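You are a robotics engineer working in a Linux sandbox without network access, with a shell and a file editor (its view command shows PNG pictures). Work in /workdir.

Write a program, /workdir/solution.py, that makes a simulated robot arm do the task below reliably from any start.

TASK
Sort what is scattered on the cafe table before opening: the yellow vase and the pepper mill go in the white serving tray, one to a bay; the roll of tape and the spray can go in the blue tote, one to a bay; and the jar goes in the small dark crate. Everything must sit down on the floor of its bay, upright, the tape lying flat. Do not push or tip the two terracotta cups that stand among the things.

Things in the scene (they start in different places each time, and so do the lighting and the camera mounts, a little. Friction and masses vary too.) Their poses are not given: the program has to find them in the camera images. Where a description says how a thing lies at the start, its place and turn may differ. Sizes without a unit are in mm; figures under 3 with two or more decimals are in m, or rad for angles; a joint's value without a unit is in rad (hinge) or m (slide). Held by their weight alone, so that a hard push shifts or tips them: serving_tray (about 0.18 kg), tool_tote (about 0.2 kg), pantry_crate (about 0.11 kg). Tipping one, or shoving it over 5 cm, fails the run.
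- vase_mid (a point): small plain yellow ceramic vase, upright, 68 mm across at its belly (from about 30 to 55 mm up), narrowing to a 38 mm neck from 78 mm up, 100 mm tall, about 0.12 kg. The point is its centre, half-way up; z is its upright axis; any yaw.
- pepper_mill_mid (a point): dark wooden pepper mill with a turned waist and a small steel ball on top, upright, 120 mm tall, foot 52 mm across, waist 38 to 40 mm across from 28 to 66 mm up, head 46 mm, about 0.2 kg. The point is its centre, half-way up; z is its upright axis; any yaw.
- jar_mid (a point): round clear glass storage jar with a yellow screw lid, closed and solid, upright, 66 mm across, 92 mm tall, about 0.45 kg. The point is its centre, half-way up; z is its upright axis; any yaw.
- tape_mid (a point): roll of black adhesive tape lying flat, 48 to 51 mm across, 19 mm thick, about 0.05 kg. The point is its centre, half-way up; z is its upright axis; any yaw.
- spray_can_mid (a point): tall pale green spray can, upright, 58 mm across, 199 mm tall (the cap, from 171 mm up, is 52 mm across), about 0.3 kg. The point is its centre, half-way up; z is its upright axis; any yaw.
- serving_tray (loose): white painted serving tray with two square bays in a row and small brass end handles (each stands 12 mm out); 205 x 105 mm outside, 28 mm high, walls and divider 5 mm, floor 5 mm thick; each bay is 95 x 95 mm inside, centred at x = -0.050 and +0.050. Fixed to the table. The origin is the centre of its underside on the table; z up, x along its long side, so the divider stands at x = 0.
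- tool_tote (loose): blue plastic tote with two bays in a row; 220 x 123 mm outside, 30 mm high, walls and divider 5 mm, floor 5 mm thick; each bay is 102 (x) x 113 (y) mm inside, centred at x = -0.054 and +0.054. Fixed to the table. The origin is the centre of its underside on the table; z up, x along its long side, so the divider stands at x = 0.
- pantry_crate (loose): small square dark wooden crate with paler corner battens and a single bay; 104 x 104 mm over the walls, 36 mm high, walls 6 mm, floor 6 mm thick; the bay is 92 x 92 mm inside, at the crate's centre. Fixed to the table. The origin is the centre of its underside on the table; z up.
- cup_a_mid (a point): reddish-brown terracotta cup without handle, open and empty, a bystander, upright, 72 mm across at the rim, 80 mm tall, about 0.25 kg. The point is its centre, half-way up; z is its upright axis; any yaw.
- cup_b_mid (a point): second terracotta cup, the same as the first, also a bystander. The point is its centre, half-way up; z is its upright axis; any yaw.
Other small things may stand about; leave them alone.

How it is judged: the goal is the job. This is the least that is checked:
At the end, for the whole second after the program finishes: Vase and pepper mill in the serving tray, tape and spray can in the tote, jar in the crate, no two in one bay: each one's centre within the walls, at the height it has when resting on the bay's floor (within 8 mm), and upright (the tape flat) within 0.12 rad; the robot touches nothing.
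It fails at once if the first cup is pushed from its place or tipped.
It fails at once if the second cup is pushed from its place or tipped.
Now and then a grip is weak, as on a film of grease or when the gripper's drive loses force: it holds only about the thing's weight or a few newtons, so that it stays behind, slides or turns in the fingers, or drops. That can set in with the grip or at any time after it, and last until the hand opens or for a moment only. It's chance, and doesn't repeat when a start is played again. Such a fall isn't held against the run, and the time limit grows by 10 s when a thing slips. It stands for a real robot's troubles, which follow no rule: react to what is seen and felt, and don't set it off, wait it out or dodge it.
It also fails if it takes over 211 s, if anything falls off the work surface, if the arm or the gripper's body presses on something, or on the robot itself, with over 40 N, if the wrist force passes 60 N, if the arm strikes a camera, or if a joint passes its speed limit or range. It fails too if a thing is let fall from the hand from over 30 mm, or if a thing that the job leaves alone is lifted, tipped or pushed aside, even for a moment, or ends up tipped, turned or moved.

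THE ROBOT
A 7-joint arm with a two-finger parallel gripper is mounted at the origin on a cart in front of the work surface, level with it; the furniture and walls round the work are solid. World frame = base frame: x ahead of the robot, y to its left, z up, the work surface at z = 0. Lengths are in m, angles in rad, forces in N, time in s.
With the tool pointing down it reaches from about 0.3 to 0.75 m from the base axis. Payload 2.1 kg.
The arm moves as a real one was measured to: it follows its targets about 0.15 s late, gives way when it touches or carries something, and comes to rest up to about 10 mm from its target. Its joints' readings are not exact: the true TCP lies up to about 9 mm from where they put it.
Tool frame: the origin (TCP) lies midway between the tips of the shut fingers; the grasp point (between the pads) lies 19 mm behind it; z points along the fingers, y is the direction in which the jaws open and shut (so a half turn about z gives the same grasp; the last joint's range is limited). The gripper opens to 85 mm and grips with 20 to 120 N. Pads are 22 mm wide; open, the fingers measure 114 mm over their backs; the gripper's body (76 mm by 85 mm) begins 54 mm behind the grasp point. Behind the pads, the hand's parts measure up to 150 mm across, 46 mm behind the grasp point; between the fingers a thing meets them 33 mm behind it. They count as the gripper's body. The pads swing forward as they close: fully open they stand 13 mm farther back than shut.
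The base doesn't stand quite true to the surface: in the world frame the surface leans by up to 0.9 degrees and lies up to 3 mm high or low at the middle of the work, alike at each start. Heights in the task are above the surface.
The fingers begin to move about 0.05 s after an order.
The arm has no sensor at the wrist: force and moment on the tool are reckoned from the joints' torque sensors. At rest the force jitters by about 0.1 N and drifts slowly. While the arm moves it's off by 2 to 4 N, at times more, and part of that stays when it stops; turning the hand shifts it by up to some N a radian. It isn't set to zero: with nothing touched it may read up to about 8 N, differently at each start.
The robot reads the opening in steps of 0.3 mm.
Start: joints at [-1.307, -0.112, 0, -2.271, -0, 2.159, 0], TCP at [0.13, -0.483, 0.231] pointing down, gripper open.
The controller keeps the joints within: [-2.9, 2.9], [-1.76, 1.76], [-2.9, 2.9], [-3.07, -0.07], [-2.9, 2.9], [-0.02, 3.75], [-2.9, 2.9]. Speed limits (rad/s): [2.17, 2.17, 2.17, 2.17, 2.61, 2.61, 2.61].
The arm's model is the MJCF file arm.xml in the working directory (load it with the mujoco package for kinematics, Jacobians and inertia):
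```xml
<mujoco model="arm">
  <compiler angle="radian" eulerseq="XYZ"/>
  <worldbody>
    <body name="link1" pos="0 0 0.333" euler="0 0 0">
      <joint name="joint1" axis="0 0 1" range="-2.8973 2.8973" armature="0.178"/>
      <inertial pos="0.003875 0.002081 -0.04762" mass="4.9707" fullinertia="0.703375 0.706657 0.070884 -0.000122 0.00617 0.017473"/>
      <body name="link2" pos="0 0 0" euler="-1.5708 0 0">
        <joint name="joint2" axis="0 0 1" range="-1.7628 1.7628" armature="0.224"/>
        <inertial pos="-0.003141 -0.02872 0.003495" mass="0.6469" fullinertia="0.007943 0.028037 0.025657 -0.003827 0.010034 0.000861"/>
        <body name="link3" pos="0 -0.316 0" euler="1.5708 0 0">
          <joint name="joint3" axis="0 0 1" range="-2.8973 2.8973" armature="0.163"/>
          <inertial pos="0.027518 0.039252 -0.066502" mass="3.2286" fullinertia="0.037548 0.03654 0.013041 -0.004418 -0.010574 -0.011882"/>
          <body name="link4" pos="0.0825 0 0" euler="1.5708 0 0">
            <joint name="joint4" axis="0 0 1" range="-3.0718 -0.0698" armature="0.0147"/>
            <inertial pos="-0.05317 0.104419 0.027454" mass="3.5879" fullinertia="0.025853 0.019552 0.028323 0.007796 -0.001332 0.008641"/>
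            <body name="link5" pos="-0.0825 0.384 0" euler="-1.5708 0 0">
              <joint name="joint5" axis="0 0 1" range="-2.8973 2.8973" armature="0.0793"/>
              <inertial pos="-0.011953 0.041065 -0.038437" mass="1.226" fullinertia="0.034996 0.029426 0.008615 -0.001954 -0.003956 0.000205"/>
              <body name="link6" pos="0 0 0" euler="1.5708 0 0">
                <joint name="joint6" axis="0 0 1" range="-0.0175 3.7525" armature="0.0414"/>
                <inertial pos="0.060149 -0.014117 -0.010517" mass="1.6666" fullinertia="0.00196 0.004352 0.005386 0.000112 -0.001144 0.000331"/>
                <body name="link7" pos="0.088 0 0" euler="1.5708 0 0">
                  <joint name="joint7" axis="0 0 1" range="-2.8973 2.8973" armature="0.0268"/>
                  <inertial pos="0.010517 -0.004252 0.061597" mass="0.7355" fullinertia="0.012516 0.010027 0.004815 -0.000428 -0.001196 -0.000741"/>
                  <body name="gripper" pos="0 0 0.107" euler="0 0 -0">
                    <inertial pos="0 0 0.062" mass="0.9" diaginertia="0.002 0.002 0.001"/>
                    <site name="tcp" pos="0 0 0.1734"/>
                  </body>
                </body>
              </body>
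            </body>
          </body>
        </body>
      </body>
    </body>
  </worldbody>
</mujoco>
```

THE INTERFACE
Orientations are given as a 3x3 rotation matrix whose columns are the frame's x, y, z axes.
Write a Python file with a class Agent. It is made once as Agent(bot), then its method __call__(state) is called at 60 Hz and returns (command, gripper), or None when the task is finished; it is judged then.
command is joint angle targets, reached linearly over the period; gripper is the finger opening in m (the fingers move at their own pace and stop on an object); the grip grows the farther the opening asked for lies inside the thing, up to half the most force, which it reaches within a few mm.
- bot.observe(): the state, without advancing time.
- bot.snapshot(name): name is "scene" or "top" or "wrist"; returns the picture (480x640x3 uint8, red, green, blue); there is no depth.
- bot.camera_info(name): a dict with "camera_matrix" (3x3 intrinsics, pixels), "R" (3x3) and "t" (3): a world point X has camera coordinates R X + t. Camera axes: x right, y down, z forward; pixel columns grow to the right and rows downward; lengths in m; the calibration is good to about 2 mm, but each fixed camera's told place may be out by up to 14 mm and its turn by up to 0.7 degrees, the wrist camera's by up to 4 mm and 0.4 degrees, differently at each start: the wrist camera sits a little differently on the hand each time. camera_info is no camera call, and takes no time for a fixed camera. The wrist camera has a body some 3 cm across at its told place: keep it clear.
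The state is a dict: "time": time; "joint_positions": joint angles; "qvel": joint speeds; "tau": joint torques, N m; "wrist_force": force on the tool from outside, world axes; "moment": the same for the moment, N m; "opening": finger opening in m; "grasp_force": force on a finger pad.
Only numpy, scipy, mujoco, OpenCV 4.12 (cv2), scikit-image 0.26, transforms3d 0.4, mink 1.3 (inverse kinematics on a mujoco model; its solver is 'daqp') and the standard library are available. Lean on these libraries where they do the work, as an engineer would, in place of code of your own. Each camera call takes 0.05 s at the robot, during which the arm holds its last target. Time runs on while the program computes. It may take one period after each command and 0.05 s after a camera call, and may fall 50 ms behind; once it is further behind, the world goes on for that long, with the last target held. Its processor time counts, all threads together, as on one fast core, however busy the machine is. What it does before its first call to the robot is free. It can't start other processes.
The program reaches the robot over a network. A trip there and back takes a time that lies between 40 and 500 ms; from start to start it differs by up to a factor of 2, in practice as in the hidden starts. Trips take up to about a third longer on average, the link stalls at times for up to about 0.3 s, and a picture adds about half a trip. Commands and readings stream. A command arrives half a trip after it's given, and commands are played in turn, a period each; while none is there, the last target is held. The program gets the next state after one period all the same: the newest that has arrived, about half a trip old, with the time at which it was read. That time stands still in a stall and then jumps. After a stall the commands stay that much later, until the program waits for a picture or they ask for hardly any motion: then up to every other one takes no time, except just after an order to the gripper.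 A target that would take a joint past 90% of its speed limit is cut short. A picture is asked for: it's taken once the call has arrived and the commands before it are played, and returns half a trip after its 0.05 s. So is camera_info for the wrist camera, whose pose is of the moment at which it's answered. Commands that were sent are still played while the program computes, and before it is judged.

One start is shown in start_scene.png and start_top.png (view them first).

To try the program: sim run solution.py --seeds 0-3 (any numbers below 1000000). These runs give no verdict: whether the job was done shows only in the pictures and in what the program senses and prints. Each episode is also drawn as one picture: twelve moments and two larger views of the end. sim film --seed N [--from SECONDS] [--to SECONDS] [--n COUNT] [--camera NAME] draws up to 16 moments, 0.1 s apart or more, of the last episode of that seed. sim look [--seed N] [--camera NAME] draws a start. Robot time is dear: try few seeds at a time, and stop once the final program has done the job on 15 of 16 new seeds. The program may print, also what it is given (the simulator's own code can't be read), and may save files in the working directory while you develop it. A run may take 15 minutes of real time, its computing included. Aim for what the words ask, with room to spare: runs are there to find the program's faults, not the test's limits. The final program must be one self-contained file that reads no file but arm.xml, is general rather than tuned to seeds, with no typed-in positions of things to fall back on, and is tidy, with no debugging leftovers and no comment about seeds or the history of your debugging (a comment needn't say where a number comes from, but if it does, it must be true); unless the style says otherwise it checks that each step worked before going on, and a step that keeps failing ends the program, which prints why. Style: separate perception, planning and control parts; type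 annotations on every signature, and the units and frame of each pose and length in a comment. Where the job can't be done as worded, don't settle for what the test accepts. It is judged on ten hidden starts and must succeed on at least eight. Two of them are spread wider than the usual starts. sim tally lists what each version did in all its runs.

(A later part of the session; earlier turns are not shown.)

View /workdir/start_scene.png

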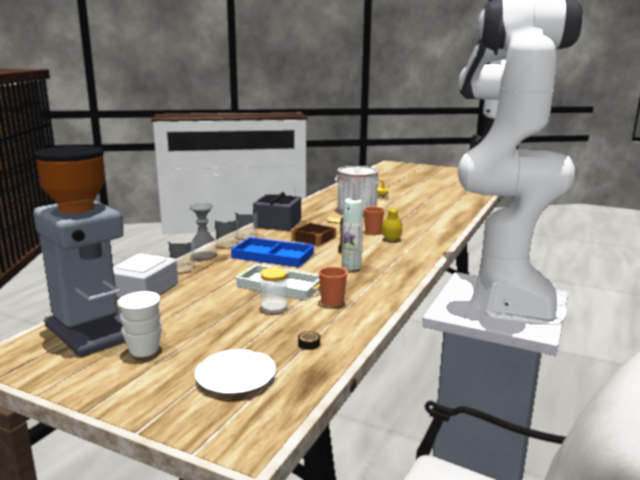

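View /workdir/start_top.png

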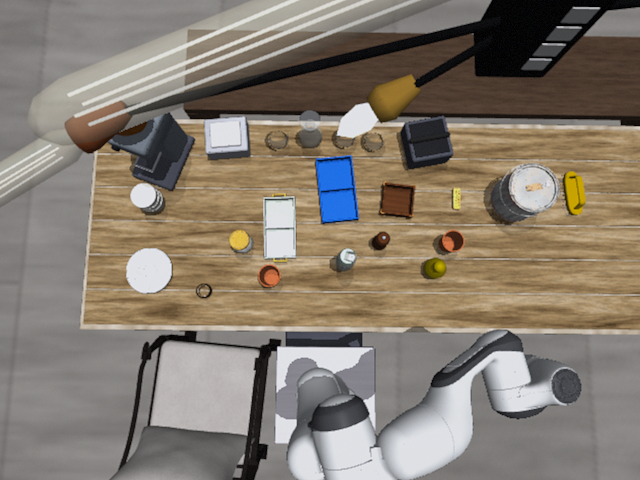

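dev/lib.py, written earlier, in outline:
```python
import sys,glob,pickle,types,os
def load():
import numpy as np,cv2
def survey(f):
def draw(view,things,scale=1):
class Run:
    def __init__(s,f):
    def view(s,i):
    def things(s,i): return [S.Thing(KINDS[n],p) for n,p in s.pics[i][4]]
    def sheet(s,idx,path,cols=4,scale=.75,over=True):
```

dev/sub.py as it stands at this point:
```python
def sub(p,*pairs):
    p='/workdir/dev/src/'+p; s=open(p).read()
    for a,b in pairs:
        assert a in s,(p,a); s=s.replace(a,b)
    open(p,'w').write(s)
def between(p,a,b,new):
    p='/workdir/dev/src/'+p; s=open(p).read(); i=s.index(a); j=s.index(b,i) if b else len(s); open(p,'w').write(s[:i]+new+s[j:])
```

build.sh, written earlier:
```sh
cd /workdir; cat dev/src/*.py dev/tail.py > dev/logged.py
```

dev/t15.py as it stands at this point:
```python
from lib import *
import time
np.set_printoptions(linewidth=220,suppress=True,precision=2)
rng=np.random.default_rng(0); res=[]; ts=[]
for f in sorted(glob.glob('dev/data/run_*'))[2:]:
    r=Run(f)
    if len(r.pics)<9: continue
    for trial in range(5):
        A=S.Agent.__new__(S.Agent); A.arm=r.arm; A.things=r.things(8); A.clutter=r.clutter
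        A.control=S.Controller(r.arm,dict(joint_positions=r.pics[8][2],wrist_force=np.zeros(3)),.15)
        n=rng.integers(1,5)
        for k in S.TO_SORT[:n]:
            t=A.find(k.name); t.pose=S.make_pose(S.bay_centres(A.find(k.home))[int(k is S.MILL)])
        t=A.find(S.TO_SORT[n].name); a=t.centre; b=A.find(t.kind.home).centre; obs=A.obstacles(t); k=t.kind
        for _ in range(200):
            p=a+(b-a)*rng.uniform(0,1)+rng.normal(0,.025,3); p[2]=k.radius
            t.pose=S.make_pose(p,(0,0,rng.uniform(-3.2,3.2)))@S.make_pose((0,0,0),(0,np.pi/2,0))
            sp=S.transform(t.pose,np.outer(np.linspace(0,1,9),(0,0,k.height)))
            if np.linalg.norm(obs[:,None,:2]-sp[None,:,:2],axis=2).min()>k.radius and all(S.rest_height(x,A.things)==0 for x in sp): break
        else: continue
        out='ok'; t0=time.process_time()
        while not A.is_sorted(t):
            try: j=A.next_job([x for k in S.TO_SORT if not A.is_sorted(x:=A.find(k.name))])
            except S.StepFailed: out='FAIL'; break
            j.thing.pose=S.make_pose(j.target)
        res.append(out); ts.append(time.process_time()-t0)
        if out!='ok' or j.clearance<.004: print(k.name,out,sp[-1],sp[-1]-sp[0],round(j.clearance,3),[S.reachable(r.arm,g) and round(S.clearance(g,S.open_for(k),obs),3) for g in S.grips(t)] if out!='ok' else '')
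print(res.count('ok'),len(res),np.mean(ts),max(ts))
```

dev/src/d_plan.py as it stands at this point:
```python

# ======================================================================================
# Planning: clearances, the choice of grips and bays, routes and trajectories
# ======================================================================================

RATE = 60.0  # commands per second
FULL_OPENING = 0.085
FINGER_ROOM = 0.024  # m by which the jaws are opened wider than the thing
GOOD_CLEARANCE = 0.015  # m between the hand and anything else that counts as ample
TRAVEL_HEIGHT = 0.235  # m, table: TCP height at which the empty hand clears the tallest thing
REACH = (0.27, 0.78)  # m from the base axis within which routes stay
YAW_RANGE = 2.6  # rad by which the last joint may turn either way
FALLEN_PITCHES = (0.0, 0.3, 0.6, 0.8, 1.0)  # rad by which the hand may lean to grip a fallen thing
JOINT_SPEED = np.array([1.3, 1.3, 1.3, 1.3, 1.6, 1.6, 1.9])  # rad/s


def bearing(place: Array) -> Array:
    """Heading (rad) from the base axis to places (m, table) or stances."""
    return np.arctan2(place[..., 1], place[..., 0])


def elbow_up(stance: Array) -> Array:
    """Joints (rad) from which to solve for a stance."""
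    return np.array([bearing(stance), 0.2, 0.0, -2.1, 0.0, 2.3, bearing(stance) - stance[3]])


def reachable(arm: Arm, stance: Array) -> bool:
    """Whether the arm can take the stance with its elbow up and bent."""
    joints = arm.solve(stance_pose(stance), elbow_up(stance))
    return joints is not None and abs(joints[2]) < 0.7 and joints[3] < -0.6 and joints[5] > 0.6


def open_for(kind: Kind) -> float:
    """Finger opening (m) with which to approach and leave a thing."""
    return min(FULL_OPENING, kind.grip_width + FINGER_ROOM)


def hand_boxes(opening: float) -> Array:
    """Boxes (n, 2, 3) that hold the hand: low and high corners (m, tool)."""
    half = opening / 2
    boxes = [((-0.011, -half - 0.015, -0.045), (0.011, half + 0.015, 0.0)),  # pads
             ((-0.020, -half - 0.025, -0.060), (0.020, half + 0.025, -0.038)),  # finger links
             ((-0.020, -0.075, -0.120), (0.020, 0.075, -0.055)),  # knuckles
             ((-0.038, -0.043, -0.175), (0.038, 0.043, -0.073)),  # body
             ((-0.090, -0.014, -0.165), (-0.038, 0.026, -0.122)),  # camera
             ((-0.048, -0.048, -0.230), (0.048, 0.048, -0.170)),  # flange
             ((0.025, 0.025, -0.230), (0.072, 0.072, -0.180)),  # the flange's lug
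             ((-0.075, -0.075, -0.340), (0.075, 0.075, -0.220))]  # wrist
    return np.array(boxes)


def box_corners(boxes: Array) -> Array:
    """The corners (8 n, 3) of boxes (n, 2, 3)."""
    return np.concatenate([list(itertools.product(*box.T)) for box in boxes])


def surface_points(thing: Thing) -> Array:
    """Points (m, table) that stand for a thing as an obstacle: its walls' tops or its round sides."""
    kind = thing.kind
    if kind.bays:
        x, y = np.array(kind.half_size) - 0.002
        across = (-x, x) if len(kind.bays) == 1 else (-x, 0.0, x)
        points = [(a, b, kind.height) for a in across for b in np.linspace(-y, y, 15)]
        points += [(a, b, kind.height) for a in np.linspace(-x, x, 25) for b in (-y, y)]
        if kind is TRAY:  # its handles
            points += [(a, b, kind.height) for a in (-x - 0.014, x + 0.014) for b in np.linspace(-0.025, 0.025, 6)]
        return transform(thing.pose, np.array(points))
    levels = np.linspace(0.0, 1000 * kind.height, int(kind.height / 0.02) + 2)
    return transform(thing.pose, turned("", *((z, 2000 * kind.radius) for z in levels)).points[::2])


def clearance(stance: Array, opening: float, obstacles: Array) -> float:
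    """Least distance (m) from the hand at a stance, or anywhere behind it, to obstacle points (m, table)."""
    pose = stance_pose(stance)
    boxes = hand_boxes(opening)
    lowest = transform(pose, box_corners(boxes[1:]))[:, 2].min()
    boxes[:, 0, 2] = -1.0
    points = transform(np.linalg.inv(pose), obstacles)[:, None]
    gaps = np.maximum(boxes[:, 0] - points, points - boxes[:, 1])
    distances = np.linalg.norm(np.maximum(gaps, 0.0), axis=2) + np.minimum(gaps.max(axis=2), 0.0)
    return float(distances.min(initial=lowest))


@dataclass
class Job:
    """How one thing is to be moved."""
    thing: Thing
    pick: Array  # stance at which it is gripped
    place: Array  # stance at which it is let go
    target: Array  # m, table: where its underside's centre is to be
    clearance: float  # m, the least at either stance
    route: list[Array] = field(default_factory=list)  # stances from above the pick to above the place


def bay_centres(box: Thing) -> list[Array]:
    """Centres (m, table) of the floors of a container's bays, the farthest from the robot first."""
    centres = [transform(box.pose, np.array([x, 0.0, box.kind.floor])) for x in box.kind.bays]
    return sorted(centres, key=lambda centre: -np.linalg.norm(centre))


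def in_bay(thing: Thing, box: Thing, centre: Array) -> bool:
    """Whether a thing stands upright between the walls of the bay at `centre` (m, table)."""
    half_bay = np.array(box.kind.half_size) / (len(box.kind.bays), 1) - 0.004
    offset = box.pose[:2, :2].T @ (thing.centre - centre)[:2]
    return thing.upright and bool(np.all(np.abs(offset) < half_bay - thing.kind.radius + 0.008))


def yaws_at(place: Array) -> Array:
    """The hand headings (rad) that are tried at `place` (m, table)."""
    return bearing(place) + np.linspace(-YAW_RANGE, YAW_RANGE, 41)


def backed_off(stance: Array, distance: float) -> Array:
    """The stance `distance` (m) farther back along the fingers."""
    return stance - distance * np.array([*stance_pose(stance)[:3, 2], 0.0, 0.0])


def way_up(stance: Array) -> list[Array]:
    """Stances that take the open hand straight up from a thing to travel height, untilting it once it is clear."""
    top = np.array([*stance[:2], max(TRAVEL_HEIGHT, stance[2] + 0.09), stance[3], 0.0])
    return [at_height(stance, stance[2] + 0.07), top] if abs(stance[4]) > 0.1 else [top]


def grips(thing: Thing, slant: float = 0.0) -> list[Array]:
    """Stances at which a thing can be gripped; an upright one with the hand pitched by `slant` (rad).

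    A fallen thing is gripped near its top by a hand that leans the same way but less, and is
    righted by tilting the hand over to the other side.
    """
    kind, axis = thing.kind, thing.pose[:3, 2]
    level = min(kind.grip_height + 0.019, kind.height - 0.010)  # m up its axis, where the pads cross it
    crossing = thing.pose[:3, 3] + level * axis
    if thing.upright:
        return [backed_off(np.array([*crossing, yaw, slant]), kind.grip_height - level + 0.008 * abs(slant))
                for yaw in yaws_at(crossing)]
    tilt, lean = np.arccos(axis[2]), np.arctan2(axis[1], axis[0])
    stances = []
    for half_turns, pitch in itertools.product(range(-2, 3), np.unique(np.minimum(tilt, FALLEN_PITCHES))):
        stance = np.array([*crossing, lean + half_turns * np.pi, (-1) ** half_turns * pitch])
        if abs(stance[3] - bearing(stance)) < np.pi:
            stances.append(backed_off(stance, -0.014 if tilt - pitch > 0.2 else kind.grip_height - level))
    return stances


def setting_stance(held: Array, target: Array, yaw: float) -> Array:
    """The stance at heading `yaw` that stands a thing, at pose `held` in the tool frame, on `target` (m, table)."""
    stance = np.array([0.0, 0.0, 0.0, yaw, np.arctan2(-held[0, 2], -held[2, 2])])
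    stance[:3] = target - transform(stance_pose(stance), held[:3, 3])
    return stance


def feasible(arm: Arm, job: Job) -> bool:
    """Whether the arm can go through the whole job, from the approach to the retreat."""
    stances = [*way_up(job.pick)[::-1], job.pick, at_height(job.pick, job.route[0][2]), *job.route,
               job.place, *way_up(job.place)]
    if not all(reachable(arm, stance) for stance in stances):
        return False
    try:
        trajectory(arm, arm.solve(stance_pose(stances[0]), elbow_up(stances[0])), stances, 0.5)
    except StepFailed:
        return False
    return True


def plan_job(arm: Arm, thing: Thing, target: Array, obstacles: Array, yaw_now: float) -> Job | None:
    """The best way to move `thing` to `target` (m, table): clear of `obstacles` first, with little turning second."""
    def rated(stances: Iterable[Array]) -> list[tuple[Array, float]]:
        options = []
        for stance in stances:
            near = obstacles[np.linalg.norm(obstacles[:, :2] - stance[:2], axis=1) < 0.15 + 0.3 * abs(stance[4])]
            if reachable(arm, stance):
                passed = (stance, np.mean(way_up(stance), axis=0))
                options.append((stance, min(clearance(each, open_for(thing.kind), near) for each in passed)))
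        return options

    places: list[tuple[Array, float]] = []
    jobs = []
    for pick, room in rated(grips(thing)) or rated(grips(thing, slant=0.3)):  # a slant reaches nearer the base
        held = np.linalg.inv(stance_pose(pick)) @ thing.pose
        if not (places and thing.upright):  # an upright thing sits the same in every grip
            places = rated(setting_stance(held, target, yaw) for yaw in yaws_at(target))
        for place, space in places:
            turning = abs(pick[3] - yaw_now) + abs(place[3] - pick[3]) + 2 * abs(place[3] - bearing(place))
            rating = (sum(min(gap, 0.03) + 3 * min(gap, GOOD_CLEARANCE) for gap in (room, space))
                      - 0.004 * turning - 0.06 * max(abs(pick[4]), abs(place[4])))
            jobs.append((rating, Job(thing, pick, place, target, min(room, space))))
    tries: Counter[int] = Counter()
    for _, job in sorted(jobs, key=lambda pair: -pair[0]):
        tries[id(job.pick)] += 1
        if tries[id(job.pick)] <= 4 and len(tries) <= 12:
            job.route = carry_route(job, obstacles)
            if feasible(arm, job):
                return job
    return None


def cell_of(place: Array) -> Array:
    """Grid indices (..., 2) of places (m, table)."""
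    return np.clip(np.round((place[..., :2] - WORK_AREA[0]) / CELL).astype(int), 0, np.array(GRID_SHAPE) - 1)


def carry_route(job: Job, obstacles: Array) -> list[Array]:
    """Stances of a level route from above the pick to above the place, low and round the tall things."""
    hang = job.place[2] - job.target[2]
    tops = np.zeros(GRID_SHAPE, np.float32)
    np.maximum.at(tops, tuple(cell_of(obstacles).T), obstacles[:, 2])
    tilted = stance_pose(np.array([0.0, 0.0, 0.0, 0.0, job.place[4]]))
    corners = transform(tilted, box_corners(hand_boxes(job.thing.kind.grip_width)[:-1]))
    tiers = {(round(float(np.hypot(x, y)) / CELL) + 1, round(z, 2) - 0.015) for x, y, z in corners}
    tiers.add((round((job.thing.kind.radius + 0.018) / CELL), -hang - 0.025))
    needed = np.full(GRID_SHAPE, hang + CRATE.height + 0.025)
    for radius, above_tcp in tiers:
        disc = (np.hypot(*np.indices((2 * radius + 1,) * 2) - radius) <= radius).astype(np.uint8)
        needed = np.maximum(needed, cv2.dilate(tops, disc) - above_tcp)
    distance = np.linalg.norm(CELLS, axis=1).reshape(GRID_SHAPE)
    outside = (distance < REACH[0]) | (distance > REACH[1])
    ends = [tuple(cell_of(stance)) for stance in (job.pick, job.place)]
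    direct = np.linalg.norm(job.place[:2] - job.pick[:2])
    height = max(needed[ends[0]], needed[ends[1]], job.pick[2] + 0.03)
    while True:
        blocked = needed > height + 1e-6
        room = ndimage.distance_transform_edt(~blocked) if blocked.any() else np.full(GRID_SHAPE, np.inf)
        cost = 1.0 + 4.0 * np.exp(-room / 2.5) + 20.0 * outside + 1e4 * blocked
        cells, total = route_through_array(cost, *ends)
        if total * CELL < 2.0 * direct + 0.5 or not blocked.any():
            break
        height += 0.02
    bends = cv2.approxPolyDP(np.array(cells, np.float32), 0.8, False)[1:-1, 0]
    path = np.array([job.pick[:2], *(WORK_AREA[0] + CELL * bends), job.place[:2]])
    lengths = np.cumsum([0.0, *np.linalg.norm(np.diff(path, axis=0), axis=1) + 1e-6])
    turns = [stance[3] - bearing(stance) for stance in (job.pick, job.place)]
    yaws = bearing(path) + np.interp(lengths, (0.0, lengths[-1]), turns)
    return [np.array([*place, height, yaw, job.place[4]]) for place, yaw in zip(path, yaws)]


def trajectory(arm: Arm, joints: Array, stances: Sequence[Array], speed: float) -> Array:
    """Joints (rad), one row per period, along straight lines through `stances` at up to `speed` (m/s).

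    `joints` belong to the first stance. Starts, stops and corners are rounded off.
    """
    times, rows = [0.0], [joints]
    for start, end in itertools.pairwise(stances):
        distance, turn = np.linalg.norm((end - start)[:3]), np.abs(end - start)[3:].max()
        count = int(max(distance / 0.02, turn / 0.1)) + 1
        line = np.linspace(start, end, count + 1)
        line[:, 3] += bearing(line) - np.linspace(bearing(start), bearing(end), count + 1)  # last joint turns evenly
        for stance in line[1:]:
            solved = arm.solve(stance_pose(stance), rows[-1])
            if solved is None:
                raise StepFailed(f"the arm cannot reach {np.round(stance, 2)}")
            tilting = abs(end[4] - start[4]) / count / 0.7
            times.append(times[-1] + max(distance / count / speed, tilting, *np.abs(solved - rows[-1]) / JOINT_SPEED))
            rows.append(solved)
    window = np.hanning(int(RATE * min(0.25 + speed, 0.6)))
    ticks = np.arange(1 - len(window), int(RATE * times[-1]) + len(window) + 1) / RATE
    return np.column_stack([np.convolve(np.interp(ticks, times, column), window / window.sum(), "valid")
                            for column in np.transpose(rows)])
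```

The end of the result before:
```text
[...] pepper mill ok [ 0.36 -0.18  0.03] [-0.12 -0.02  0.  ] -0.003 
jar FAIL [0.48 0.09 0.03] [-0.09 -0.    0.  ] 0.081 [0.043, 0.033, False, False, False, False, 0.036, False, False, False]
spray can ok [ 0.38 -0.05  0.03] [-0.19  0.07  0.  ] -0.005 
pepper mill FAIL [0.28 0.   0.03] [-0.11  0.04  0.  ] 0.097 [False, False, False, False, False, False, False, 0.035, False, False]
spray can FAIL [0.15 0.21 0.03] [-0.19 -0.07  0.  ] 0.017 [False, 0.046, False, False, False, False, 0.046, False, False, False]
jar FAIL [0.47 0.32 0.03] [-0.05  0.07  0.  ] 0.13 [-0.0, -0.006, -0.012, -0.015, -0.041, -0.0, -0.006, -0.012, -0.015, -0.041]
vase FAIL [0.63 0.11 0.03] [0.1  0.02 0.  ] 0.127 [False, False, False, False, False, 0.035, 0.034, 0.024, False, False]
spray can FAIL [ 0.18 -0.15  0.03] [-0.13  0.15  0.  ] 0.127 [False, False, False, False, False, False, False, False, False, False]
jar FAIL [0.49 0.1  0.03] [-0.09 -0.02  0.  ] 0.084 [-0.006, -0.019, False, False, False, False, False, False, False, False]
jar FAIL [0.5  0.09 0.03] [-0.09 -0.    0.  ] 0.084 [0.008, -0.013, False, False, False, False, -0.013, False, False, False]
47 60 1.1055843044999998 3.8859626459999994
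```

```bash
cd /workdir/dev; python - <<'EOF'
s=open('t15.py').read()
s=s.replace("rng=np","""WHY=[]; _f=S.feasible
def feas(arm,job):
    ok=_f(arm,job)
    if not ok:
        st=[('up',x) for x in S.way_up(job.pick)]+[('lift',S.at_height(job.pick,job.route[0][2])),('r0',job.route[0])]+[('route',x) for x in job.route[1:-1]]+[('rend',job.route[-1])]+[('out',x) for x in S.way_up(job.place)]
        WHY.append((round(job.pick[4],1),round(job.clearance,3),next((n for n,x in st if not S.reachable(arm,x)),'traj')))
    return ok
S.feasible=feas
rng=np""",1).replace("        while not A.is_sorted(t):\n","        while not A.is_sorted(t):\n            WHY.clear()\n").replace("        res.append(out)","        if out!='ok': print('    ',sorted({(float(a),c) for a,b,c in WHY if b>-.006}))\n        res.append(out)")
open('t15.py','w').write(s)
EOF
python t15.py; sh build.sh; cd ..; sim run dev/logged.py --seeds 12-15 > dev/a.txt; grep -vE "DBG (at|job|touch)" dev/a.txt | cut -c1-150
```

```text
     [(0.0, 'r0'), (0.3, 'lift')]
vase FAIL [0.57 0.46 0.03] [0.09 0.05 0.  ] 0.09 [0.058, 0.036, False, False, False, False, False, False, False, False]
     [(-0.6, 'route'), (-0.3, 'route'), (0.0, 'r0'), (0.3, 'route'), (0.3, 'traj'), (0.6, 'r0'), (0.8, 'r0'), (1.0, 'r0')]
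spray can FAIL [ 0.35 -0.29  0.03] [-0.19  0.06  0.  ] 0.09 [0.053, 0.046, 0.038, 0.031, 0.025, 0.053, 0.046, 0.038, False, False]
vase ok [ 0.48 -0.47  0.03] [ 0.09 -0.04  0.  ] -0.003 
     []
jar FAIL [ 0.59 -0.01  0.03] [0.04 0.08 0.  ] 0.13 [-0.005, -0.006, -0.007, -0.007, -0.007, -0.005, -0.006, -0.007, -0.007, -0.007]
     []
pepper mill FAIL [ 0.76 -0.17  0.03] [ 0.11 -0.05  0.  ] 0.13 [0.016, False, False, False, False, False, False, False, False, False]
     []
vase FAIL [0.45 0.31 0.03] [-0.04  0.09  0.  ] 0.113 [-0.013, -0.011, -0.012, -0.011, -0.048, -0.013, -0.011, -0.012, -0.011, -0.048]
pepper mill ok [ 0.36 -0.18  0.03] [-0.12 -0.02  0.  ] -0.003 
     [(-0.3, 'r0'), (0.0, 'r0'), (0.3, 'up')]
jar FAIL [0.48 0.09 0.03] [-0.09 -0.    0.  ] 0.081 [0.043, 0.033, False, False, False, False, 0.036, False, False, False]
spray can ok [ 0.38 -0.05  0.03] [-0.19  0.07  0.  ] -0.005 
     [(0.6, 'up')]
pepper mill FAIL [0.28 0.   0.03] [-0.11  0.04  0.  ] 0.097 [False, False, False, False, False, False, False, 0.035, False, False]
     [(-0.3, 'up'), (0.3, 'up')]
spray can FAIL [0.15 0.21 0.03] [-0.19 -0.07  0.  ] 0.017 [False, 0.046, False, False, False, False, 0.046, False, False, False]
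     []
jar FAIL [0.47 0.32 0.03] [-0.05  0.07  0.  ] 0.13 [-0.0, -0.006, -0.012, -0.015, -0.041, -0.0, -0.006, -0.012, -0.015, -0.041]
     [(0.0, 'r0'), (0.3, 'r0'), (0.6, 'lift')]
vase FAIL [0.63 0.11 0.03] [0.1  0.02 0.  ] 0.127 [False, False, False, False, False, 0.035, 0.034, 0.024, False, False]
     []
spray can FAIL [ 0.18 -0.15  0.03] [-0.13  0.15  0.  ] 0.127 [False, False, False, False, False, False, False, False, False, False]
     [(-0.3, 'r0')]
jar FAIL [0.49 0.1  0.03] [-0.09 -0.02  0.  ] 0.084 [-0.006, -0.019, False, False, False, False, False, False, False, False]
     [(-0.3, 'r0'), (0.3, 'up')]
jar FAIL [0.5  0.09 0.03] [-0.09 -0.    0.  ] 0.084 [0.008, -0.013, False, False, False, False, -0.013, False, False, False]
47 60 1.2264027199666672 4.313929168000001
seed 12: ran (99.89 s, 3.59 s of it while the program computed)
  peaks (forces smoothed over 0.04 s; joint_speed as a share of its limit): {'wrist_N': 9.65, 'joint_speed': 0.73}
  printed:
    delay 0.35
      20.8 s  DBG confirm tape 0.75 [ 0.1 -0.4  0. ]
      36.5 s  DBG confirm tape 0.75 [-0.1  0.3  0. ]
      36.5 s  the tape stands in the tote
      39.3 s  DBG confirm jar 0.86 [-0.3  0.   0. ]
      44.9 s  DBG held 0.82 1.3 0.007
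      48.3 s  DBG held 0.82 1.0 0.002
      54.4 s  DBG confirm jar 0.86 [-0.4  0.4  0. ]
      54.4 s  the jar stands in the crate
      56.8 s  DBG confirm vase 0.82 [ 0.1 -0.3  0. ]
      62.0 s  DBG held 0.71 2.5 0.032
      64.7 s  DBG held 0.74 3.4 0.037
      70.8 s  DBG confirm vase 0.82 [ 0.2 -0.6  0. ]
      70.8 s  the vase stands in the tray
      73.6 s  DBG confirm spray can 0.73 [0.1 0.  0. ]
      77.7 s  DBG held 0.81 0.3 0.006
      80.5 s  trouble with the spray can: the grip weakened as it was lifted, so it was put back
      84.2 s  DBG confirm spray can 0.76 [-0.3 -0.6  0. ]
      89.0 s  DBG held 0.78 1.4 0.001
      91.6 s  DBG held 0.77 1.7 0.000
      97.5 s  DBG confirm spray can 0.77 [1.9 1.2 0. ]
      97.5 s  the spray can stands in the tote
      97.5 s  giving up: no free way to move the pepper mill
    dev/data/run_1799225018610.pkl [-0.0, 4.1, -1.2, -3.1, 19.4, -11.2, -33.6, -1.0, -10.4, -0.2, -0.0, 0.0, 1.3, 0.8, 2.6, 0.4]
seed 13: ran (116.7 s, 2.6 s of it while the program computed)
  peaks (forces smoothed over 0.04 s; joint_speed as a share of its limit): {'wrist_N': 8.97, 'joint_speed': 0.73}
  printed:
    delay 0.35
      20.6 s  DBG confirm tape 0.75 [ 0.1 -0.1  0. ]
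      36.5 s  DBG confirm tape 0.75 [-0.5 -0.8  0. ]
      36.5 s  the tape stands in the tote
      38.8 s  DBG confirm jar 0.86 [0.  0.3 0. ]
      44.6 s  DBG held 0.84 1.6 0.004
      48.5 s  DBG held 0.83 1.4 0.003
      54.3 s  DBG confirm jar 0.86 [-0.3 -1.7  0. ]
      54.3 s  the jar stands in the crate
      56.8 s  DBG confirm vase 0.82 [-0.2 -0.1  0. ]
      62.5 s  DBG held 0.70 4.2 0.050
      65.5 s  DBG held 0.72 4.8 0.046
      71.6 s  DBG confirm vase 0.82 [ 0.4 -1.4  0. ]
      71.6 s  the vase stands in the tray
      73.7 s  DBG confirm pepper mill 0.80 [-0.1 -0.3  0. ]
      79.3 s  DBG held 0.89 1.9 0.013
      81.9 s  DBG held 0.90 2.5 0.009
      87.8 s  DBG confirm pepper mill 0.80 [ 0.7 -2.1  0. ]
      87.8 s  the pepper mill stands in the tray
      89.8 s  DBG confirm spray can 0.73 [ 0.6 -0.9  0. ]
      93.5 s  trouble with the spray can: the grip is only 18 N
      96.8 s  DBG confirm spray can 0.77 [ 1.4 -0.4  0. ]
     101.7 s  DBG held 0.75 1.6 0.003
     103.5 s  DBG held 0.76 5.4 0.003
     109.1 s  DBG confirm spray can 0.82 [0.4 0.6 0. ]
     109.1 s  the spray can stands in the tote
     114.6 s  DBG confirm tape 0.89 [ 0.5 -0.2  0. ]
     114.6 s  DBG confirm jar 0.87 [0.4 0.1 0. ]
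     114.6 s  DBG confirm vase 0.91 [ 0.2 -0.4  0. ]
     114.6 s  DBG confirm pepper mill 0.91 [ 0.4 -0.4  0. ]
     114.6 s  DBG confirm spray can 0.89 [ 0.1 -0.4  0. ]
     114.6 s  done: all five things stand in their bays
    dev/data/run_1799225040772.pkl [0.0, 4.5, -1.5, -5.6, 18.3, -8.5, -31.2, -0.9, -8.6, -2.2, -2.1, -1.3, 0.6, -3.0, -2.4, -0.8]
seed 14: ran (111.87 s, 3.03 s of it while the program computed)
  peaks (forces smoothed over 0.04 s; joint_speed as a share of its limit): {'wrist_N': 7.99, 'joint_speed': 0.73}
  printed:
    delay 0.35
      20.5 s  DBG confirm tape 0.75 [0.2 0.1 0. ]
      35.8 s  DBG confirm tape 0.70 [0.1 1.9 0. ]
      35.8 s  the tape stands in the tote
      38.2 s  DBG confirm jar 0.86 [ 0.4 -0.3  0. ]
      43.6 s  DBG held 0.71 1.2 0.011
      47.7 s  DBG held 0.75 1.2 0.009
      53.5 s  DBG confirm jar 0.86 [-0.3 -0.4  0. ]
      53.5 s  the jar stands in the crate
      55.8 s  DBG confirm vase 0.82 [ 0.5 -0.2  0. ]
      60.9 s  DBG held 0.73 2.8 0.035
      63.7 s  DBG held 0.75 3.7 0.024
      69.7 s  DBG confirm vase 0.81 [ 1. -0.  0.]
      69.7 s  the vase stands in the tray
      72.0 s  DBG confirm pepper mill 0.80 [-0.4  0.2  0. ]
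      77.3 s  DBG held 0.88 0.9 0.006
      80.4 s  DBG held 0.90 2.1 0.004
      86.7 s  DBG confirm pepper mill 0.80 [ 0.8 -0.8  0. ]
      86.7 s  the pepper mill stands in the tray
      89.2 s  DBG confirm spray can 0.87 [ 0.4 -0.3  0. ]
      94.3 s  DBG held 0.84 1.0 0.001
      98.9 s  DBG held 0.84 1.2 0.002
     104.6 s  DBG confirm spray can 0.87 [1.6 1.  0. ]
     104.6 s  the spray can stands in the tote
     109.7 s  DBG confirm tape 0.87 [ 0.3 -0.8  0. ]
     109.7 s  DBG confirm jar 0.89 [-0.2  0.   0. ]
     109.7 s  DBG confirm vase 0.92 [-0.1 -0.1  0. ]
     109.7 s  DBG confirm pepper mill 0.93 [0.  0.1 0. ]
     109.7 s  DBG confirm spray can 0.91 [-0.8 -0.1  0. ]
     109.7 s  done: all five things stand in their bays
    dev/data/run_1799225030150.pkl [-0.0, 5.7, -1.5, -0.9, 19.2, -13.0, -32.4, -0.5, -10.7, -1.6, -1.3, -2.6, -0.2, -0.4, 2.5, 0.5]
seed 15: ran (121.43 s, 2.88 s of it while the program computed)
  peaks (forces smoothed over 0.04 s; joint_speed as a share of its limit): {'wrist_N': 12.86, 'joint_speed': 0.74}
  printed:
    delay 0.35
      22.9 s  DBG confirm tape 0.75 [-0.1 -0.4  0. ]
      41.6 s  DBG confirm tape 0.75 [ 0.2 -0.5  0. ]
      41.6 s  the tape stands in the tote
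      44.1 s  DBG confirm jar 0.85 [-0.3 -0.   0. ]
      49.8 s  DBG held 0.78 2.1 0.012
      52.2 s  DBG held 0.84 1.4 0.003
      52.2 s  the crate has shifted 2 mm
      58.9 s  DBG confirm jar 0.86 [-0.1 -0.6  0. ]
      58.9 s  the jar stands in the crate
      61.8 s  DBG confirm vase 0.82 [-0.1  0.1  0. ]
      67.2 s  DBG held 0.73 2.6 0.032
      72.7 s  DBG held 0.72 2.5 0.013
      79.4 s  DBG confirm vase 0.82 [-0.2 -0.9  0. ]
      79.4 s  the vase stands in the tray
      82.1 s  DBG confirm pepper mill 0.80 [ 0. -0.  0.]
      87.7 s  DBG held 0.89 1.9 0.013
      90.2 s  DBG held 0.88 2.4 0.009
      96.3 s  DBG confirm pepper mill 0.80 [0.8 0.2 0. ]
      96.3 s  the pepper mill stands in the tray
      98.3 s  DBG confirm spray can 0.72 [-0.3 -0.2  0. ]
     103.7 s  DBG held 0.84 1.1 0.002
     107.8 s  DBG held 0.84 1.5 0.005
     113.6 s  DBG confirm spray can 0.73 [1.5 1.  0. ]
     113.6 s  the spray can stands in the tote
     119.1 s  DBG confirm tape 0.88 [ 0.3 -0.   0. ]
     119.1 s  DBG confirm jar 0.93 [ 0.3 -0.1  0. ]
     119.1 s  DBG confirm vase 0.91 [-0.6  0.4  0. ]
     119.1 s  DBG confirm pepper mill 0.92 [-0.   0.3  0. ]
     119.1 s  DBG confirm spray can 0.84 [-1.  -0.3  0. ]
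     119.1 s  done: all five things stand in their bays
    dev/data/run_1799225043673.pkl [0.0, 3.6, -2.9, -3.1, 18.9, -11.7, -31.8, -1.3, -11.0, -0.4, 3.0, -0.6, 1.2, 4.6, 3.0, 0.2]
seed 12 drawn, picture: /workdir/pics/film_25_12.png
seed 13 drawn, picture: /workdir/pics/film_25_13.png
seed 14 drawn, picture: /workdir/pics/film_25_14.png
seed 15 drawn, picture: /workdir/pics/film_25_15.png
4 run
```

```bash
cd /workdir; cat > dev/t16.py <<'EOF'
from lib import *
np.set_printoptions(linewidth=220,suppress=True,precision=3)
r=Run('5018610'); T=r.things(len(r.pics)-1); A=S.Agent.__new__(S.Agent); A.arm=r.arm; A.things=T; A.clutter=r.clutter
m=A.find('pepper mill'); obs=A.obstacles(m); print([(t.kind.name,t.centre) for t in T])
print([S.reachable(r.arm,g) and round(S.clearance(g,.07,obs),3) for g in S.grips(m)])
_f=S.feasible
def feas(arm,job):
    st=[('up',x) for x in S.way_up(job.pick)]+[('lift',S.at_height(job.pick,job.route[0][2])),('r0',job.route[0])]+[('route',x) for x in job.route[1:-1]]+[('rend',job.route[-1])]+[('out',x) for x in S.way_up(job.place)]
    print(job.pick,job.place,next(((n,x) for n,x in st if not S.reachable(arm,x)),'traj')); return _f(arm,job)
S.feasible=feas
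print(S.plan_job(r.arm,m,S.bay_centres(A.find('tray'))[1],obs,0))
EOF
python dev/t16.py | head -12; sim look --seed 12 --camera top
```

```text
[('tote', array([ 0.659, -0.02 ,  0.015])), ('tray', array([ 0.548, -0.153,  0.014])), ('crate', array([0.636, 0.135, 0.018])), ('cup', array([0.43 , 0.024, 0.04 ])), ('cup', array([ 0.499, -0.354,  0.04 ])), ('vase', array([ 0.598, -0.158,  0.055])), ('jar', array([0.636, 0.136, 0.052])), ('pepper mill', array([0.391, 0.419, 0.06 ])), ('spray can', array([ 0.605, -0.014,  0.105])), ('tape', array([ 0.712, -0.026,  0.014]))]
[0.114, 0.114, 0.114, 0.114, 0.114, 0.114, 0.114, 0.114, 0.114, 0.114, 0.114, 0.114, 0.114, 0.114, 0.114, 0.114, 0.114, 0.114, 0.114, 0.114, 0.114, 0.114, 0.114, 0.114, 0.114, 0.114, 0.114, 0.114, 0.114, 0.114, 0.114, 0.114, 0.114, 0.114, 0.114, 0.114, 0.114, 0.114, 0.114, 0.114, 0.114]
[ 0.391  0.419  0.076 -0.22   0.   ] [ 0.498 -0.149  0.081 -0.29  -0.   ] ('route', array([ 0.28 , -0.04 ,  0.137, -0.498, -0.   ]))
[ 0.391  0.419  0.076 -0.09   0.   ] [ 0.498 -0.149  0.081 -0.29  -0.   ] ('route', array([ 0.28 , -0.04 ,  0.137, -0.454, -0.   ]))
[0.391 0.419 0.076 0.04  0.   ] [ 0.498 -0.149  0.081 -0.29  -0.   ] ('route', array([ 0.28 , -0.04 ,  0.137, -0.409, -0.   ]))
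[ 0.391  0.419  0.076 -0.35   0.   ] [ 0.498 -0.149  0.081 -0.29  -0.   ] ('route', array([ 0.28 , -0.04 ,  0.137, -0.543, -0.   ]))
[ 0.391  0.419  0.076 -0.09   0.   ] [ 0.498 -0.149  0.081 -0.16  -0.   ] ('route', array([ 0.28 , -0.04 ,  0.137, -0.368, -0.   ]))
[0.391 0.419 0.076 0.04  0.   ] [ 0.498 -0.149  0.081 -0.16  -0.   ] ('route', array([ 0.28 , -0.04 ,  0.137, -0.324, -0.   ]))
[ 0.391  0.419  0.076 -0.22   0.   ] [ 0.498 -0.149  0.081 -0.16  -0.   ] ('route', array([ 0.28 , -0.04 ,  0.137, -0.413, -0.   ]))
[0.391 0.419 0.076 0.04  0.   ] [ 0.498 -0.149  0.081 -0.03  -0.   ] ('route', array([ 0.28 , -0.04 ,  0.137, -0.238, -0.   ]))
[0.391 0.419 0.076 0.17  0.   ] [ 0.498 -0.149  0.081 -0.29  -0.   ] ('route', array([ 0.28 , -0.04 ,  0.137, -0.365, -0.   ]))
[ 0.391  0.419  0.076 -0.48   0.   ] [ 0.498 -0.149  0.081 -0.29  -0.   ] ('route', array([ 0.28 , -0.04 ,  0.137, -0.588, -0.   ]))
picture: /workdir/pics/look_15.png
```

```bash
cd /workdir/dev; python - <<'EOF'
from sub import *
sub('d_plan.py',("REACH = (0.27, 0.78)","REACH = (0.335, 0.76)"),
('''def carry_route(job: Job, obstacles: Array) -> list[Array]:
    """Stances of a level route from above the pick to above the place, low and round the tall things."""''',
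'''def carry_route(job: Job, obstacles: Array, extra_height: float = 0.0) -> list[Array]:
    """Stances of a level route from above the pick to above the place, round the tall things.

    It runs as low as it can without a long detour, and at least `extra_height` (m) above what its ends need.
    """'''),
("job.pick[2] + 0.03)\n","job.pick[2] + 0.03) + extra_height\n"),
('''            job.route = carry_route(job, obstacles)
            if feasible(arm, job):
                return job
''','''            for extra_height in (0.0, 0.07):
                job.route = carry_route(job, obstacles, extra_height)
                if feasible(arm, job):
                    return job
'''),("<= 4 and len(tries) <= 12","<= 3 and len(tries) <= 10"))
EOF
cat > mc.py <<'EOF'
from lib import *
import sys,time
np.set_printoptions(linewidth=220,suppress=True,precision=3)
R0=Run('5018610')
def layout(rng,wide):
    while True:
        T=[]
        for k in S.CONTAINERS+(S.CUP,S.CUP)+S.TO_SORT:
            for _ in range(300):
                if k.bays: p=(rng.uniform(.46 if wide else .5,.71),rng.uniform(-1,1)*(.36 if wide else .28),0); yaw=rng.uniform(-1,1)*(.6 if wide else .2)
                else:
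                    r=rng.uniform(.30,.75 if wide else .7); a=rng.uniform(-1,1); p=(r*np.cos(a),r*np.sin(a),0); yaw=0
                    if p[0]<.27 or p[0]>.68 or abs(p[1])>(.55 if wide else .48): continue
                t=S.Thing(k,S.make_pose(p,(0,0,yaw))); P=S.surface_points(t)[:,:2]
                if k.bays and max(np.linalg.norm(c) for c in S.bay_centres(t))>.765: continue
                if np.linalg.norm(P[:,None]-R0.clutter[None,:,:2],axis=2).min()<.02: continue
                if all(np.linalg.norm(P[:,None]-S.surface_points(o)[None,:,:2],axis=2).min()>.022 and np.linalg.norm(t.centre[:2]-o.centre[:2])>.08 and not S.rest_height(t.centre,[o]) for o in T): T.append(t); break
            else: break
        else: return T
class Bot:
    q=np.array([-1.307,-.112,0,-2.271,0,2.159,0])
    def observe(s): return dict(time=0,joint_positions=s.q,wrist_force=np.zeros(3),qvel=np.zeros(7),opening=.085,grasp_force=0)
    def camera_info(s,n): return dict(R=np.eye(3),t=np.zeros(3),camera_matrix=np.eye(3))
class A(S.Agent):
    msgs=None; cur=None; hold=None
    def report(s,m): s.msgs.append(m)
    def survey(s):
        for st in S.SURVEY: yield from s.control.move([st],.5)
        s.things=s.T; s.clutter=R0.clutter
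    def look(s): yield from s.control.rest()
    def confirm(s,t,v): return True
    def follow_shifts(s,*a): pass
    def look_in_hand(s,t,h): yield from s.control.rest(); return None,h
    def pick(s,job,j):
        s.cur=job.thing; s.minplan=min(s.minplan,job.clearance); s.maxh=max(s.maxh,job.route[0][2]-job.place[2]); yield from super().pick(job,j); s.hold=np.linalg.inv(s.control.pose)@job.thing.pose
    def let_go(s,t): s.hold=None; yield from super().let_go(t); s.cur=None
def episode(seed):
    rng=np.random.default_rng(seed); a=A(Bot()); a.arm.calibration=R0.cal; a.msgs=[]; a.T=layout(rng,seed%2); a.minplan=1; a.maxh=0
    st=Bot().observe(); n=0; worst=(1,''); wh=(1,''); vmax=0; last=None
    while (c:=a(st)) is not None:
        n+=1; q=a.control.joints; w=a.cur.kind.grip_width if a.cur else 0
        if last is not None: vmax=max(vmax,(np.abs(c[0]-last)*60/np.array([2.17]*4+[2.61]*3)).max())
        last=c[0]
        st=dict(st,time=n/60,joint_positions=q,opening=max(c[1],w),grasp_force=60. if c[1]<w else 0.)
        if n%4==0 and a.things:
            P=np.concatenate([a.clutter]+[S.surface_points(t) for t in a.things if t is not a.cur]); s=a.control.stance
            P=P[np.linalg.norm(P[:,:2]-s[:2],axis=1)<.2]; P=np.vstack([P,[[9,9,0]]])
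            worst=min(worst,(round(S.clearance(s,st['opening'],P),3),a.cur and a.cur.kind.name or '',a.hold is not None))
            if a.hold is not None:
                b=(a.control.pose@a.hold)[:3,3]
                if b[2]>.012: wh=min(wh,(round(np.hypot(np.maximum(np.linalg.norm(P[:,:2]-b[:2],axis=1)-a.cur.kind.radius,0),np.maximum(b[2]-P[:,2],0)).min(),3),a.cur.kind.name))
    bad=[m for m in a.msgs if m.startswith(('trouble','giving'))]
    return seed,round(n/60),round(a.minplan,3),worst,wh,round(a.maxh,3),round(vmax,2),bad
if __name__=='__main__':
    from multiprocessing import Pool
    res=Pool(4).map(episode,range(int(sys.argv[1]),int(sys.argv[2])),1)
    for r in res:
        if r[-1] or r[3][0]<.006 or r[4][0]<.006 or r[5]>.17: print(*r)
    print(len(res),'fail',sum(bool(r[-1]) for r in res),'time',max(r[1] for r in res),'v',max(r[6] for r in res),'maxh',np.percentile([r[5] for r in res],[50,90,100]))
EOF
time python mc.py 0 120 | sed 's/np.float64//g'
```

```text
0 89 0.012 (0.001, 'tape', False) ((0.016), 'vase') 0.073 0.74 []
1 89 0.011 (-0.0, 'tape', False) ((0.016), 'vase') 0.158 0.74 []
2 89 0.013 (0.0, 'tape', False) ((0.016), 'vase') 0.1 0.74 []
3 86 0.012 (0.001, 'tape', False) ((0.016), 'vase') 0.056 0.74 []
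4 94 0.012 (0.0, 'tape', False) ((0.016), 'vase') 0.089 0.74 []
5 89 0.012 (0.001, 'tape', False) ((0.016), 'vase') 0.056 0.74 []
6 87 0.012 (0.0, 'tape', False) ((0.016), 'vase') 0.056 0.74 []
7 89 0.013 (0.0, 'tape', False) ((0.016), 'vase') 0.056 0.74 []
8 87 0.011 (-0.0, 'tape', False) ((0.016), 'vase') 0.056 0.74 []
9 88 0.012 (-0.001, 'tape', False) ((0.016), 'vase') 0.056 0.74 []
10 89 0.012 (0.001, 'tape', False) ((0.016), 'vase') 0.059 0.74 []
11 90 0.012 (0.001, 'tape', False) ((0.016), 'vase') 0.056 0.74 []
12 87 0.012 (0.001, 'tape', False) ((0.016), 'vase') 0.056 0.74 []
13 90 0.011 (-0.001, 'tape', False) ((0.016), 'vase') 0.056 0.75 []
14 91 0.01 (-0.001, 'tape', False) ((0.016), 'vase') 0.168 0.74 []
15 90 0.011 (0.0, 'tape', False) ((0.016), 'vase') 0.133 0.77 []
16 87 0.011 (-0.0, 'tape', False) ((0.016), 'vase') 0.056 0.74 []
17 93 0.012 (-0.001, 'tape', False) ((0.016), 'vase') 0.056 0.74 []
18 88 0.012 (-0.001, 'tape', False) ((0.016), 'vase') 0.153 0.74 []
19 89 0.012 (-0.001, 'tape', False) ((0.016), 'vase') 0.056 0.74 []
20 91 0.011 (0.0, 'tape', False) ((0.016), 'vase') 0.089 0.74 []
21 93 0.012 (0.002, 'jar', False) ((0.016), 'vase') 0.108 0.74 []
22 88 0.012 (0.001, 'tape', False) ((0.016), 'vase') 0.056 0.74 []
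23 88 0.012 (-0.0, 'tape', False) ((0.016), 'vase') 0.133 0.74 []
24 91 0.012 (0.001, 'tape', False) ((0.016), 'vase') 0.089 0.76 []
25 92 0.012 (0.002, 'jar', False) ((0.016), 'vase') 0.076 0.74 []
26 93 0.012 (-0.001, 'tape', False) ((0.016), 'vase') 0.056 0.74 []
27 93 0.011 (-0.0, 'tape', False) ((0.016), 'vase') 0.07 0.74 []
28 90 0.011 (-0.0, 'tape', False) ((0.016), 'vase') 0.069 0.74 []
29 89 0.012 (0.001, 'tape', False) ((0.016), 'vase') 0.118 0.74 []
30 88 0.012 (-0.0, 'tape', False) ((0.016), 'vase') 0.089 0.76 []
31 88 0.012 (-0.001, 'tape', False) ((0.016), 'vase') 0.095 0.74 []
32 87 0.012 (0.001, 'tape', False) ((0.016), 'vase') 0.056 0.74 []
33 91 0.012 (0.001, 'tape', False) ((0.016), 'vase') 0.076 0.74 []
34 89 0.012 (-0.001, 'tape', False) ((0.016), 'vase') 0.056 0.74 []
35 90 0.012 (0.002, 'jar', False) ((0.016), 'vase') 0.056 0.74 []
36 89 0.012 (0.001, 'tape', False) ((0.016), 'vase') 0.056 0.74 []
37 88 0.012 (0.001, 'tape', False) ((0.016), 'vase') 0.056 0.74 []
38 86 0.013 (0.0, 'tape', False) ((0.016), 'vase') 0.118 0.74 []
39 89 0.012 (-0.001, 'tape', False) ((0.016), 'vase') 0.056 0.76 []
40 84 0.012 (0.001, 'tape', False) ((0.016), 'vase') 0.101 0.74 []
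41 91 0.013 (0.0, 'tape', False) ((0.016), 'vase') 0.076 0.74 []
42 87 0.012 (-0.001, 'tape', False) ((0.016), 'vase') 0.056 0.74 []
43 89 0.012 (0.002, 'jar', False) ((0.016), 'vase') 0.056 0.74 []
44 89 0.012 (-0.001, 'tape', False) ((0.016), 'vase') 0.056 0.74 []
45 90 0.012 (0.002, 'jar', False) ((0.016), 'vase') 0.069 0.74 []
46 90 0.011 (0.0, 'tape', False) ((0.016), 'vase') 0.056 0.74 []
47 92 0.013 (0.0, 'tape', False) ((0.016), 'vase') 0.056 0.74 []
48 92 0.011 (-0.001, 'tape', False) ((0.016), 'vase') 0.056 0.74 []
49 90 0.011 (-0.0, 'tape', False) ((0.016), 'vase') 0.061 0.74 []
50 92 0.011 (0.0, 'tape', False) ((0.016), 'vase') 0.118 0.74 []
51 85 0.011 (0.0, 'tape', False) ((0.016), 'vase') 0.056 0.74 []
52 91 0.012 (-0.001, 'tape', False) ((0.016), 'vase') 0.061 0.74 []
53 90 0.011 (-0.0, 'tape', False) ((0.016), 'vase') 0.098 0.74 []
54 89 0.012 (0.0, 'tape', False) ((0.016), 'vase') 0.1 0.74 []
55 89 0.012 (0.001, 'tape', False) ((0.016), 'vase') 0.056 0.77 []
56 86 0.012 (0.002, 'jar', False) ((0.016), 'vase') 0.056 0.75 []
57 91 0.012 (0.001, 'tape', False) ((0.016), 'vase') 0.056 0.74 []
58 90 0.013 (0.0, 'tape', False) ((0.016), 'vase') 0.079 0.74 []
59 93 0.012 (0.001, 'tape', False) ((0.016), 'vase') 0.056 0.74 []
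60 91 0.012 (0.0, 'tape', False) ((0.016), 'vase') 0.089 0.74 []
61 91 0.012 (0.001, 'tape', False) ((0.016), 'vase') 0.056 0.74 []
62 90 0.011 (0.0, 'tape', False) ((0.016), 'vase') 0.056 0.74 []
63 90 0.012 (-0.001, 'tape', False) ((0.016), 'vase') 0.056 0.74 []
64 92 0.012 (-0.001, 'tape', False) ((0.016), 'vase') 0.059 0.75 []
65 94 0.012 (0.001, 'tape', False) ((0.016), 'vase') 0.056 0.74 []
66 95 0.012 (0.0, 'tape', False) ((0.016), 'vase') 0.153 0.74 []
67 87 0.013 (0.0, 'tape', False) ((0.016), 'vase') 0.056 0.74 []
68 88 0.011 (-0.0, 'tape', False) ((0.016), 'vase') 0.073 0.74 []
69 91 0.012 (0.001, 'tape', False) ((0.016), 'vase') 0.056 0.74 []
70 90 0.012 (0.002, 'jar', False) ((0.016), 'vase') 0.076 0.74 []
71 89 0.012 (0.002, 'jar', False) ((0.016), 'vase') 0.124 0.74 []
72 85 0.012 (0.001, 'tape', False) ((0.016), 'vase') 0.056 0.74 []
73 88 0.013 (0.0, 'tape', False) ((0.016), 'vase') 0.089 0.74 []
74 87 0.011 (-0.001, 'tape', False) ((0.016), 'vase') 0.073 0.74 []
75 96 0.011 (-0.001, 'tape', False) ((0.016), 'vase') 0.056 0.74 []
76 89 0.011 (-0.001, 'tape', False) ((0.016), 'vase') 0.098 0.74 []
77 89 0.012 (-0.001, 'tape', False) ((0.016), 'vase') 0.073 0.74 []
78 92 0.011 (-0.001, 'tape', False) ((0.016), 'vase') 0.118 0.74 []
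79 88 0.012 (0.002, 'jar', False) ((0.016), 'vase') 0.153 0.74 []
80 88 0.012 (-0.0, 'tape', False) ((0.016), 'vase') 0.07 0.74 []
81 97 0.012 (0.002, 'jar', False) ((0.016), 'vase') 0.148 0.74 []
82 91 0.011 (-0.0, 'tape', False) ((0.016), 'vase') 0.148 0.74 []
83 95 0.012 (0.002, 'jar', False) ((0.016), 'vase') 0.108 0.74 []
84 88 0.011 (-0.001, 'tape', False) ((0.016), 'vase') 0.098 0.74 []
85 92 0.012 (0.002, 'jar', False) ((0.016), 'vase') 0.096 0.74 []
86 87 0.012 (0.0, 'tape', False) ((0.016), 'vase') 0.056 0.74 []
87 90 0.012 (0.001, 'tape', False) ((0.016), 'vase') 0.116 0.74 []
88 92 0.012 (0.002, 'jar', False) ((0.016), 'vase') 0.158 0.74 []
89 91 0.012 (0.0, 'tape', False) ((0.016), 'vase') 0.069 0.74 []
90 87 0.012 (0.001, 'tape', False) ((0.016), 'vase') 0.056 0.74 []
91 88 0.012 (0.001, 'tape', False) ((0.016), 'vase') 0.118 0.76 []
92 93 0.012 (0.001, 'tape', False) ((0.016), 'vase') 0.084 0.74 []
93 90 0.012 (0.001, 'tape', False) ((0.016), 'vase') 0.056 0.74 []
94 86 0.012 (-0.001, 'tape', False) ((0.016), 'vase') 0.056 0.74 []
95 88 0.011 (-0.001, 'tape', False) ((0.016), 'vase') 0.056 0.74 []
96 93 0.011 (0.0, 'tape', False) ((0.016), 'vase') 0.129 0.74 []
97 88 0.013 (0.0, 'tape', False) ((0.016), 'vase') 0.07 0.74 []
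98 89 0.012 (-0.0, 'tape', False) ((0.016), 'vase') 0.056 0.75 []
99 89 0.012 (-0.001, 'tape', False) ((0.016), 'vase') 0.079 0.74 []
100 87 0.01 (0.001, 'tape', False) ((0.016), 'vase') 0.089 0.74 []
101 94 0.012 (-0.001, 'tape', False) ((0.016), 'vase') 0.07 0.74 []
102 90 0.013 (0.0, 'tape', False) ((0.016), 'vase') 0.073 0.74 []
103 85 0.012 (0.001, 'tape', False) ((0.016), 'vase') 0.056 0.74 []
104 91 0.012 (0.001, 'tape', False) ((0.016), 'vase') 0.089 0.74 []
105 89 0.013 (0.0, 'tape', False) ((0.016), 'vase') 0.056 0.74 []
106 88 0.012 (0.001, 'tape', False) ((0.016), 'vase') 0.056 0.74 []
107 90 0.011 (0.0, 'tape', False) ((0.016), 'vase') 0.056 0.74 []
108 90 0.01 (0.001, 'tape', False) ((0.016), 'vase') 0.056 0.74 []
109 85 0.011 (-0.001, 'tape', False) ((0.016), 'vase') 0.056 0.74 []
110 87 0.012 (-0.001, 'tape', False) ((0.016), 'vase') 0.09 0.74 []
111 89 0.012 (0.001, 'tape', False) ((0.016), 'vase') 0.056 0.74 []
112 87 0.011 (-0.001, 'tape', False) ((0.016), 'vase') 0.056 0.74 []
113 90 0.011 (-0.001, 'tape', False) ((0.016), 'vase') 0.056 0.74 []
114 88 0.013 (0.0, 'tape', False) ((0.016), 'vase') 0.056 0.74 []
115 93 0.012 (-0.001, 'tape', False) ((0.016), 'vase') 0.069 0.74 []
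116 71 0.02 (0.002, 'jar', False) ((0.016), 'vase') 0.073 0.74 ['giving up: no free way to move the tape']
117 89 0.011 (0.0, 'tape', False) ((0.016), 'vase') 0.098 0.74 []
118 86 0.012 (-0.001, 'tape', False) ((0.016), 'vase') 0.056 0.74 []
119 93 0.012 (-0.001, 'tape', False) ((0.016), 'vase') 0.07 0.74 []
120 fail 1 time 97 v 0.77 maxh [0.065 0.119 0.168]

real	2m23.001s
user	9m23.856s
sys	0m0.216s
```

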